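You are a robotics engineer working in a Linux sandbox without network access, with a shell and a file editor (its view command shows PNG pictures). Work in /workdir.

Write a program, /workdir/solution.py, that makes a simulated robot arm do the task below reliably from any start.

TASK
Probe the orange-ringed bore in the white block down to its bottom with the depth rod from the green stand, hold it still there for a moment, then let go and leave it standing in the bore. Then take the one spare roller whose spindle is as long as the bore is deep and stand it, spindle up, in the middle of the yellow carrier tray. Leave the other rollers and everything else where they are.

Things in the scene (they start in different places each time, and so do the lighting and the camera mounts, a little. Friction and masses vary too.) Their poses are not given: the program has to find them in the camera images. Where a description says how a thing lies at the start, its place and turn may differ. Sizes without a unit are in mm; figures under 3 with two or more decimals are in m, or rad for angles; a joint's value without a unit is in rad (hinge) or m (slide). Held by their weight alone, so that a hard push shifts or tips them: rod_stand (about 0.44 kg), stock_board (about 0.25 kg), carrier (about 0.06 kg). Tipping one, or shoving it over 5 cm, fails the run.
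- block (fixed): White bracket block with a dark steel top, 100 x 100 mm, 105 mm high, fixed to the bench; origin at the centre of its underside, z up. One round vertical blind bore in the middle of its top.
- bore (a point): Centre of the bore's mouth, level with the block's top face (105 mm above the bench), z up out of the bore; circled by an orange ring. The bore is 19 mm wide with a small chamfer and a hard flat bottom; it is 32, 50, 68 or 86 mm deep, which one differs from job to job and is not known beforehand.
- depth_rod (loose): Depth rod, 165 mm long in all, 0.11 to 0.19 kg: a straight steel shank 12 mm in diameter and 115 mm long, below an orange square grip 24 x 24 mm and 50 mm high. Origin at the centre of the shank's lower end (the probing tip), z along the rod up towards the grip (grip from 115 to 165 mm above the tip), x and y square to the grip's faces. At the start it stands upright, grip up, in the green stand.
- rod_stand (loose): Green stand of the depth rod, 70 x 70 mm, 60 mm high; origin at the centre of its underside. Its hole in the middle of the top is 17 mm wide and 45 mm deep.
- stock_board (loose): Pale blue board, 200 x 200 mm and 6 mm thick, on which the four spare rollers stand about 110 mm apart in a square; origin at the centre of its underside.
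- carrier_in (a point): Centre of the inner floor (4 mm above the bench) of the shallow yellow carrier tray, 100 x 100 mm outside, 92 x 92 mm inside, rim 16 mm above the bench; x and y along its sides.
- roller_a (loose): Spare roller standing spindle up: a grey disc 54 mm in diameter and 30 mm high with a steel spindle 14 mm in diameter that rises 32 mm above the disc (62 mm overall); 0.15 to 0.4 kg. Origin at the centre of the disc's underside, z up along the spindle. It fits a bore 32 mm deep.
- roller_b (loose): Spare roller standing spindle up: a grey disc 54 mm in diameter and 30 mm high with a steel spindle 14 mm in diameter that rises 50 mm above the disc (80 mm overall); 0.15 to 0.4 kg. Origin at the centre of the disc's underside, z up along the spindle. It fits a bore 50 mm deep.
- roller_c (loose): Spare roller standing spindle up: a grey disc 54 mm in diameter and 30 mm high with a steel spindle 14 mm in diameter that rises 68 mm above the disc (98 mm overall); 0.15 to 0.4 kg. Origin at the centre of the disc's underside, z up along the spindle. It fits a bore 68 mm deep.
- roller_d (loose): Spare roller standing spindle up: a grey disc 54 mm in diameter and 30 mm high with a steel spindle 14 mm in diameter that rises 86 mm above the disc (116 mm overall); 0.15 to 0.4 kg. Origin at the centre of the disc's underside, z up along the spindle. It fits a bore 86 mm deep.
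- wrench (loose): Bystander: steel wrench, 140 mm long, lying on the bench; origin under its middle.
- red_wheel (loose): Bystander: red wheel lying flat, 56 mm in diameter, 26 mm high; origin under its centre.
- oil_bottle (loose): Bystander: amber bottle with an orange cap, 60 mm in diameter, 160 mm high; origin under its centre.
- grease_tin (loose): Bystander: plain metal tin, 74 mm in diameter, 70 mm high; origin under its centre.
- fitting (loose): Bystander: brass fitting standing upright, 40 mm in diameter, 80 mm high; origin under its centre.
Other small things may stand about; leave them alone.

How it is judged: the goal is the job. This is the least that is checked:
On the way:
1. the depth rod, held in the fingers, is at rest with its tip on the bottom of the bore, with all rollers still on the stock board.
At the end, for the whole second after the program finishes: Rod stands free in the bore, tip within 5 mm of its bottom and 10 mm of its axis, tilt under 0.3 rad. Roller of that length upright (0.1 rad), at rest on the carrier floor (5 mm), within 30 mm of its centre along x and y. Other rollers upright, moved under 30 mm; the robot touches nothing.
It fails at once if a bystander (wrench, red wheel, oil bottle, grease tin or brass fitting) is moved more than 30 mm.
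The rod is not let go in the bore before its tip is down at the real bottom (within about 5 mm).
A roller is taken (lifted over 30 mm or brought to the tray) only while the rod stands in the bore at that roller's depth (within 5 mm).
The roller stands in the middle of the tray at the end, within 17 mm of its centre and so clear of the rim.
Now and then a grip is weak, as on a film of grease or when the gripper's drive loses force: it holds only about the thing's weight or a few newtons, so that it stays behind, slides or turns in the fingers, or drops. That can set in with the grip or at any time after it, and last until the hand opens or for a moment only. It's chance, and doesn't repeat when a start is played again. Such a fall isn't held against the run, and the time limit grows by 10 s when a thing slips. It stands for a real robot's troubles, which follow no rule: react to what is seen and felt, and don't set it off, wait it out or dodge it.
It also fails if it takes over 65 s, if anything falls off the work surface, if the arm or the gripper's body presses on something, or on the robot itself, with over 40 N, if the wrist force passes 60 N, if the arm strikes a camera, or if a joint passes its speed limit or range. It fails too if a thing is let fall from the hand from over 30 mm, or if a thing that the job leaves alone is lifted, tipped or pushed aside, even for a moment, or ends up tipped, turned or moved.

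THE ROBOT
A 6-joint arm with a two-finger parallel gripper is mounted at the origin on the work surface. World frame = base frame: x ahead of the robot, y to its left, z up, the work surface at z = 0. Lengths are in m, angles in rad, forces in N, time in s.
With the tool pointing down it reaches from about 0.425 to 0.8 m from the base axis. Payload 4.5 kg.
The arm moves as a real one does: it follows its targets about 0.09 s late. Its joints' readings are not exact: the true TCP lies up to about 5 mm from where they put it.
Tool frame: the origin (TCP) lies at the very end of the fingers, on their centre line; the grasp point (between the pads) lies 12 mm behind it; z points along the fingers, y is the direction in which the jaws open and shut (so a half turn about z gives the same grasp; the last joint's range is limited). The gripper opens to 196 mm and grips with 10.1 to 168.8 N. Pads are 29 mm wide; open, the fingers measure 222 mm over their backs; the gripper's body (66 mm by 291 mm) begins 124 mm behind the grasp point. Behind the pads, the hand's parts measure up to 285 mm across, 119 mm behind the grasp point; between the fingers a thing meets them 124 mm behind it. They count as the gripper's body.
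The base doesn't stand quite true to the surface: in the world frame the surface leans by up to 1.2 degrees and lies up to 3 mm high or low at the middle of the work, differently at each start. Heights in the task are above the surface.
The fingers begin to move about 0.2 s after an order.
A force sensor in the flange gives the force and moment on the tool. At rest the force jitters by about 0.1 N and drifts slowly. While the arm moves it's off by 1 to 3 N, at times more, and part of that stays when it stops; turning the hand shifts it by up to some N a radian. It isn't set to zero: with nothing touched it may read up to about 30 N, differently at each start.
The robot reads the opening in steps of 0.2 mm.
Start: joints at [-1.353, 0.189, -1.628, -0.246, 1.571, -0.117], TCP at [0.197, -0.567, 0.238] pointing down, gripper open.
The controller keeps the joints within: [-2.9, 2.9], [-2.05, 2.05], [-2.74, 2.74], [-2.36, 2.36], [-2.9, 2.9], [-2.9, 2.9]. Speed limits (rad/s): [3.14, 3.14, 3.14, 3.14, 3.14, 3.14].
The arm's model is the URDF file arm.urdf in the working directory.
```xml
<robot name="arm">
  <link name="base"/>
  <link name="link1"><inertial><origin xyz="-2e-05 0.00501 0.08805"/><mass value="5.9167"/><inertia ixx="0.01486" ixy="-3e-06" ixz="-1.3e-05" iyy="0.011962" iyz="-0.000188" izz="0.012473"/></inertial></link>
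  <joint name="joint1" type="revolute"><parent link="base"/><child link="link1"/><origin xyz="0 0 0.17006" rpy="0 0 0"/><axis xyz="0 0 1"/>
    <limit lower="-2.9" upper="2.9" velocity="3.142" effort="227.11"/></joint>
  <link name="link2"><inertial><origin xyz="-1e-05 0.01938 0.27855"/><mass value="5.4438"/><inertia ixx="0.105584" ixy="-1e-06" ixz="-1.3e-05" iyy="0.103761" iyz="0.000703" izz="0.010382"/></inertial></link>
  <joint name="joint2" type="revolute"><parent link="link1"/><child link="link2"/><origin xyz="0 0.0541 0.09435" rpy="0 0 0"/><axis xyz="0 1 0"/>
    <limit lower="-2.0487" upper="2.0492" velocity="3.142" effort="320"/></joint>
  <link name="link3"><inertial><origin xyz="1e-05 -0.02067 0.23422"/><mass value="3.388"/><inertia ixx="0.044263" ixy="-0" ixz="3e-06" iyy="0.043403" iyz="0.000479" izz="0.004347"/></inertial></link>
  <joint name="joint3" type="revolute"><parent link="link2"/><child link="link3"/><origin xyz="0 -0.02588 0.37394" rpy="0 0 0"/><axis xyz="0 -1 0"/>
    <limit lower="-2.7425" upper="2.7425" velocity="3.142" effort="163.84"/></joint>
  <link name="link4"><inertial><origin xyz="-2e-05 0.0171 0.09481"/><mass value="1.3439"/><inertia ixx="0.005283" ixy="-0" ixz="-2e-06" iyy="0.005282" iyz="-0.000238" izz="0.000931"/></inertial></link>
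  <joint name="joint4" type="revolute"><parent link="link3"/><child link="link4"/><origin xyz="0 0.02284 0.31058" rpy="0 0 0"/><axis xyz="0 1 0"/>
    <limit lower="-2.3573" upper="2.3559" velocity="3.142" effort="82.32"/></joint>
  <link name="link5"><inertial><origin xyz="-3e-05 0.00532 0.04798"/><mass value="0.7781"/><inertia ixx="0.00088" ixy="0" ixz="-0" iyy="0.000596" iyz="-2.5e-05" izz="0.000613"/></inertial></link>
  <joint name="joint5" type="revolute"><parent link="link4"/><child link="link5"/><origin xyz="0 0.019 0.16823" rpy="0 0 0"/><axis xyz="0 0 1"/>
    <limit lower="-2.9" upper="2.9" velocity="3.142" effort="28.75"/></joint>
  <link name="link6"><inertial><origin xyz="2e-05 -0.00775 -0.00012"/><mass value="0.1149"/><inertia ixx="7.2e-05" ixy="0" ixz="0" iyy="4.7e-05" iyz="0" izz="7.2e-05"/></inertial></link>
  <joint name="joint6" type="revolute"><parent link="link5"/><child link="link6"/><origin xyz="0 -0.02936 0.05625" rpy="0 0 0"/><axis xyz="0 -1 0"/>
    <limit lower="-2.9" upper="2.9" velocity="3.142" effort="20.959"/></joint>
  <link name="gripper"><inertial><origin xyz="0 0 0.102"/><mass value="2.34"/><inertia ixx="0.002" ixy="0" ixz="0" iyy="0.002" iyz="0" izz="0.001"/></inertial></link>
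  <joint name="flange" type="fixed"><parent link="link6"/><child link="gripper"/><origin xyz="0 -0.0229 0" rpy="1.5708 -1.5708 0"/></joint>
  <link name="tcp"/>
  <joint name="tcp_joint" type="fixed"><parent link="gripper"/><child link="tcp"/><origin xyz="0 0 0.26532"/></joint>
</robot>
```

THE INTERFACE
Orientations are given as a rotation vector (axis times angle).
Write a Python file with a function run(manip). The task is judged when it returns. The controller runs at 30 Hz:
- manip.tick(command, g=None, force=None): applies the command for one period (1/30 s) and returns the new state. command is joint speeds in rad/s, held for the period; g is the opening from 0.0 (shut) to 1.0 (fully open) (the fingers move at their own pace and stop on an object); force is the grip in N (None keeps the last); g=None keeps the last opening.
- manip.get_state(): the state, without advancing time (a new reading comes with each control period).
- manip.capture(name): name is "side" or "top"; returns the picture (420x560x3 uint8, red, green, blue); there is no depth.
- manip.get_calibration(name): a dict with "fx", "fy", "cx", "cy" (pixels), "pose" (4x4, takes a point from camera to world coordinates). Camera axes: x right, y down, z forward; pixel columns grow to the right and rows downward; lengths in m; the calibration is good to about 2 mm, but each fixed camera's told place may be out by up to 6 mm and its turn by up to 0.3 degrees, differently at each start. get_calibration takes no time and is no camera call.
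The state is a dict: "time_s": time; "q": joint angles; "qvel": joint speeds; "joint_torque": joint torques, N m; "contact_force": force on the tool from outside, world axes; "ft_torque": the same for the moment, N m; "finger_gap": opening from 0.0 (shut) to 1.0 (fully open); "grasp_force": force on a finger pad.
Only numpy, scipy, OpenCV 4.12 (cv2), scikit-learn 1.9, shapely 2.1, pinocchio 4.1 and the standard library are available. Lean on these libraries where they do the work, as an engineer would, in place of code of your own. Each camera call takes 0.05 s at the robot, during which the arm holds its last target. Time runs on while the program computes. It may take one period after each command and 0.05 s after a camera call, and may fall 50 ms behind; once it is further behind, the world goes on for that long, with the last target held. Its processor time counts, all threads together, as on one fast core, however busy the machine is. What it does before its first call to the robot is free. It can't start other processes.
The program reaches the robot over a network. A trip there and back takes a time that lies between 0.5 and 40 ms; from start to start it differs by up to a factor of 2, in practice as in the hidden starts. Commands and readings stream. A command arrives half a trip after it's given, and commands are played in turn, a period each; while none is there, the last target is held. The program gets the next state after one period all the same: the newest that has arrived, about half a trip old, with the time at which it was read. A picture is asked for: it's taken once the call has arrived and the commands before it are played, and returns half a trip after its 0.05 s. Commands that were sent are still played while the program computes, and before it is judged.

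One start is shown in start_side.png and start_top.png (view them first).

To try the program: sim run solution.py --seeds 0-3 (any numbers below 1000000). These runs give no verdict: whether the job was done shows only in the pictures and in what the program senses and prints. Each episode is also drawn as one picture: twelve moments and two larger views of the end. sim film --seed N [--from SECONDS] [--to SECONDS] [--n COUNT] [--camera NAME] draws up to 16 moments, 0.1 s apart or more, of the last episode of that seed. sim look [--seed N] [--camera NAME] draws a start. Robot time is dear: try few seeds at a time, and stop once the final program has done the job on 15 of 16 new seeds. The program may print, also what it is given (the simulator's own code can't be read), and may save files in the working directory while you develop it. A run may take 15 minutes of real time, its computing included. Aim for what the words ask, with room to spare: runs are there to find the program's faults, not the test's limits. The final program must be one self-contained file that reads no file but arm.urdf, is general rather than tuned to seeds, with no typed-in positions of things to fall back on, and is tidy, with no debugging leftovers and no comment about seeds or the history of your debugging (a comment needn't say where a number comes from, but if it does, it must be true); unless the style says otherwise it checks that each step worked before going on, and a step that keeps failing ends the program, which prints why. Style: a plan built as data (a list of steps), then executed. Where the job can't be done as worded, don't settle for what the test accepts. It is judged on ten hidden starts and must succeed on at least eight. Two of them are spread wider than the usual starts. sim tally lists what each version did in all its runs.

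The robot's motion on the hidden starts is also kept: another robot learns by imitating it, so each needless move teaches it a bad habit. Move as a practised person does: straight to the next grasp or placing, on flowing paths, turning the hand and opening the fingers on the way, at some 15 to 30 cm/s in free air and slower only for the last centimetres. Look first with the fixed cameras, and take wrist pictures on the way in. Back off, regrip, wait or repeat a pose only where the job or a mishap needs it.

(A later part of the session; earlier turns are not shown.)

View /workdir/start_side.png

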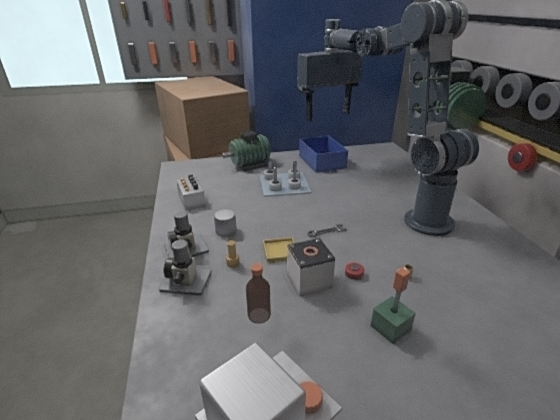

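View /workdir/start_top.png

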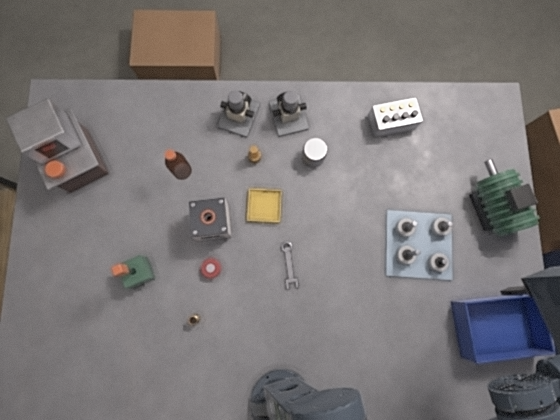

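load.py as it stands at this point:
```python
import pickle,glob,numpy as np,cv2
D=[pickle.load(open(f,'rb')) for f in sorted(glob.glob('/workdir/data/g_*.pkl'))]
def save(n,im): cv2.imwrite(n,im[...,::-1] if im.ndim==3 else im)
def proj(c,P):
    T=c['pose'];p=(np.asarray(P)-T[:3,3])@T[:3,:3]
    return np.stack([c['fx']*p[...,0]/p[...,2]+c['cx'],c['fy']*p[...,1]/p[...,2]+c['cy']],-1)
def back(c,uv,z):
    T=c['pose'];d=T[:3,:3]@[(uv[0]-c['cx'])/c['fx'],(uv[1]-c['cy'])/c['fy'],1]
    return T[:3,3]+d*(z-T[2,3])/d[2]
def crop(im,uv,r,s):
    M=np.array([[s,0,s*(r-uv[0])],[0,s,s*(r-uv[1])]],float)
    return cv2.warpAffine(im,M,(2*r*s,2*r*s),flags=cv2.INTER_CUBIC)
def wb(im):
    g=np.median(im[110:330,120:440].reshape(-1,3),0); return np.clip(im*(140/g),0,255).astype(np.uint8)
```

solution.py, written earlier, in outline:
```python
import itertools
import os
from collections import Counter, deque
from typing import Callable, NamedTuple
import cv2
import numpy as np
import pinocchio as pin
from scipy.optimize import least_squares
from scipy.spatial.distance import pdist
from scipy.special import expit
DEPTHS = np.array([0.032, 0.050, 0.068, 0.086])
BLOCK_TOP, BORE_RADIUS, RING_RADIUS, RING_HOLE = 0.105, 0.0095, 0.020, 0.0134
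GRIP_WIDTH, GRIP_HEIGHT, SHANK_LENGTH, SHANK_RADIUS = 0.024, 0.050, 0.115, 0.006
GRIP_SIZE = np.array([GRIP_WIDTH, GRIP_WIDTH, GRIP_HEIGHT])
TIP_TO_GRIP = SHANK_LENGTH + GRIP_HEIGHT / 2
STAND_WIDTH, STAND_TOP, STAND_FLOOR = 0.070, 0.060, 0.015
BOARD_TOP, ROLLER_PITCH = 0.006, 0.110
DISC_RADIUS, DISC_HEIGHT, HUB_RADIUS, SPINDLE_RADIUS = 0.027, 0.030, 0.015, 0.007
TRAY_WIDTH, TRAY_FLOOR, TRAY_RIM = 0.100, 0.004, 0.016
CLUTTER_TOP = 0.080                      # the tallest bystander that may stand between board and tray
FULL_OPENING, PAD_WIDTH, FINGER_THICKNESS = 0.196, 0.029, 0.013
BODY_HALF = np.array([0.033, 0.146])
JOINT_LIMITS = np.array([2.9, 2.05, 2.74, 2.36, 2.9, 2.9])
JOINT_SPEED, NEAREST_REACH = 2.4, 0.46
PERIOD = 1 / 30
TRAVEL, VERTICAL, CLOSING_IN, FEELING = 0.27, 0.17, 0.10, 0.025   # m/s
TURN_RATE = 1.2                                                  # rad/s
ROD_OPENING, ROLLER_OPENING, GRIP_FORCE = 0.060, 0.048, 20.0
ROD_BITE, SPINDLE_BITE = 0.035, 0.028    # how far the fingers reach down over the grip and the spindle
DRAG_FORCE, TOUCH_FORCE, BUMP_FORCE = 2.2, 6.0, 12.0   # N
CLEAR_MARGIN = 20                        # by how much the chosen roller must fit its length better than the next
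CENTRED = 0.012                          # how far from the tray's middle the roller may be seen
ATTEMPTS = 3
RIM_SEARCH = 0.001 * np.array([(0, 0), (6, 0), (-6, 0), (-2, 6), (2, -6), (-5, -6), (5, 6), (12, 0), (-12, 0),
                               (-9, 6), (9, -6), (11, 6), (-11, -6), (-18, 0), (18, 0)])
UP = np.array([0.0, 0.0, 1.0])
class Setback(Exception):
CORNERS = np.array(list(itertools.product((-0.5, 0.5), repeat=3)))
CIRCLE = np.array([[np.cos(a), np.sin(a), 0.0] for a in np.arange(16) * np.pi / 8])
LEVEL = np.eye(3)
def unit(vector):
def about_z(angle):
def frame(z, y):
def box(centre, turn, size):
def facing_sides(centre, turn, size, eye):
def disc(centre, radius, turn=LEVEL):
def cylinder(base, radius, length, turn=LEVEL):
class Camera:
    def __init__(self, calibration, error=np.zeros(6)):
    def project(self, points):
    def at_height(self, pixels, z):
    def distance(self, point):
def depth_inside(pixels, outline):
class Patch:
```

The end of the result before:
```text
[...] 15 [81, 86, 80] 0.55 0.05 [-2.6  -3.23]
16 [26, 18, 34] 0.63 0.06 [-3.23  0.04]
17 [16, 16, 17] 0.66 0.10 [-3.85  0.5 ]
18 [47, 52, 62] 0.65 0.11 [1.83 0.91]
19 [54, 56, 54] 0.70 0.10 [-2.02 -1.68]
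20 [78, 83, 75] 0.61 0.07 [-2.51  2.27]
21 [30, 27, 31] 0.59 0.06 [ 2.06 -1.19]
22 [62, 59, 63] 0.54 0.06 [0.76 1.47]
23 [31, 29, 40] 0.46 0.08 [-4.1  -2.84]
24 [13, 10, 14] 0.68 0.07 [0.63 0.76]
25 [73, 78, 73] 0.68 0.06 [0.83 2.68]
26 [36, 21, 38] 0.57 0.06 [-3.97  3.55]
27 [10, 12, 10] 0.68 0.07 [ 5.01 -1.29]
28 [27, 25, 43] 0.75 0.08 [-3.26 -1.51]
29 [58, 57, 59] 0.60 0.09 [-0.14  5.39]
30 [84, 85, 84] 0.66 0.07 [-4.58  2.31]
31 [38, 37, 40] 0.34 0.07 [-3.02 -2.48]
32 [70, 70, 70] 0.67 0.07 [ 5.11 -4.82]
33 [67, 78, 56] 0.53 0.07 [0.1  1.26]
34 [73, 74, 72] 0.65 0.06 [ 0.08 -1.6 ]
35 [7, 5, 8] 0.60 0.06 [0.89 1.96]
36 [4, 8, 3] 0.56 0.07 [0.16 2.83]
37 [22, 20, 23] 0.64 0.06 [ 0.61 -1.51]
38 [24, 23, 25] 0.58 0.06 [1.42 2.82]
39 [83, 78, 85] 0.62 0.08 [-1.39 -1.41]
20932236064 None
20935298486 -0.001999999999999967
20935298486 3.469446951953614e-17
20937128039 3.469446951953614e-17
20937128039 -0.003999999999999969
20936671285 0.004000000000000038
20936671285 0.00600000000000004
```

```bash
cd /workdir; cat > t8.py <<'E'
from load import D
import solution as S, numpy as np,time,cv2,pickle
from solution import *
np.set_printoptions(precision=2,suppress=True,linewidth=200)
out=[];B=[]
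for i,d in enumerate(D):
    cams={n:S.Camera(d[n+'_cal']) for n in('top','side')};ims={}
    for n in cams: im=np.mean(d[n],0,dtype=np.float32);ims[n]=im*S.colour_gains(im,cams[n])
    c=S.find_grip_in_stand(ims,cams);p,a,o=S.fit_grip(ims,cams,c,S.LEVEL,10);c=cams['top'].at_height(p['top'],.155)
    st=c*(1,1,0)+(0,0,.03);V=[]
    for n,cam in cams.items():
        sh=p[n]-cam.project(c);ol=cam.project(cylinder(c*(1,1,0),.05,.06))+sh
        pt=Patch(ims[n],[ol],2,[cam.project(cylinder(c-(0,0,.025),.017,.05))+sh,cam.project(cylinder(c-(0,0,.1),.008,.08))+sh]);V.append((cam,pt,sh))
    def mis(x):
        r=[]
        for k,(cam,pt,sh) in enumerate(V):
            T=about_z(x[4]/20);sz=np.array([.07,.07,.06]);s=sh+x[2*k:2*k+2]
            w=pt.cover(cam.project(box(st,T,sz))+s,.5);f=np.array([pt.cover(cam.project(q)+s,.5) for q in facing_sides(st,T,sz,cam.place)])
            r.append(pt.misfit([1-w,*(f*w/(f.sum(0)+1e-9))])@np.array([[.2,-1,0],[.2,1,1],[.2,0,-1]]))
        return np.vstack(r)
    a0=min(np.arange(0,31.4,1.5),key=lambda a:np.abs(mis(np.r_[0,0,0,0,a])).sum());x,_=refine(mis,[0,0,0,0,a0])
    out.append((ims,cams,x[4]/20))
    cam=cams['side'];pt=Patch(ims['side'],[cam.project(box(c,about_z(a),GRIP_SIZE))+p['side']-cam.project(c)],6);pt.values=pt.values[:,:1]-pt.values[:,2:]
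    y,_=refine(lambda y:pt.misfit(stack([pt.cover(cam.project(box(c,about_z(a),GRIP_SIZE*y[3]/10))+p['side']-cam.project(c)+y[:2],y[2]/3)])),[0,0,2,10]);B.append(y)
    print(i,round(np.degrees(x[4]/20)%90),round((np.degrees(a-x[4]/20)+45)%90-45),end=' | ')
print(np.median(B,0));pickle.dump(out,open('/tmp/y.pkl','wb'))
E
OMP_NUM_THREADS=1 python t8.py
```

```text
0 82 -3 | 1 20 -5 | 2 72 1 | 3 41 5 | 4 68 6 | 5 22 14 | 6 88 -4 | 7 57 -3 | 8 83 0 | 9 20 -5 | 10 16 -4 | 11 71 -4 | 12 49 7 | 13 17 -1 | 14 36 10 | 15 82 -1 | 16 19 7 | 17 19 -3 | 18 55 -8 | 19 58 -4 | 20 83 -5 | 21 24 6 | 22 63 -1 | 23 29 3 | 24 14 -1 | 25 72 1 | 26 22 14 | 27 9 2 | 28 25 2 | 29 56 2 | 30 87 -2 | 31 32 5 | 32 68 2 | 33 76 -10 | 34 72 1 | 35 5 2 | 36 11 -7 | 37 21 1 | 38 25 -1 | 39 74 9 | [ 0.24 -1.02  3.55  9.24]
```

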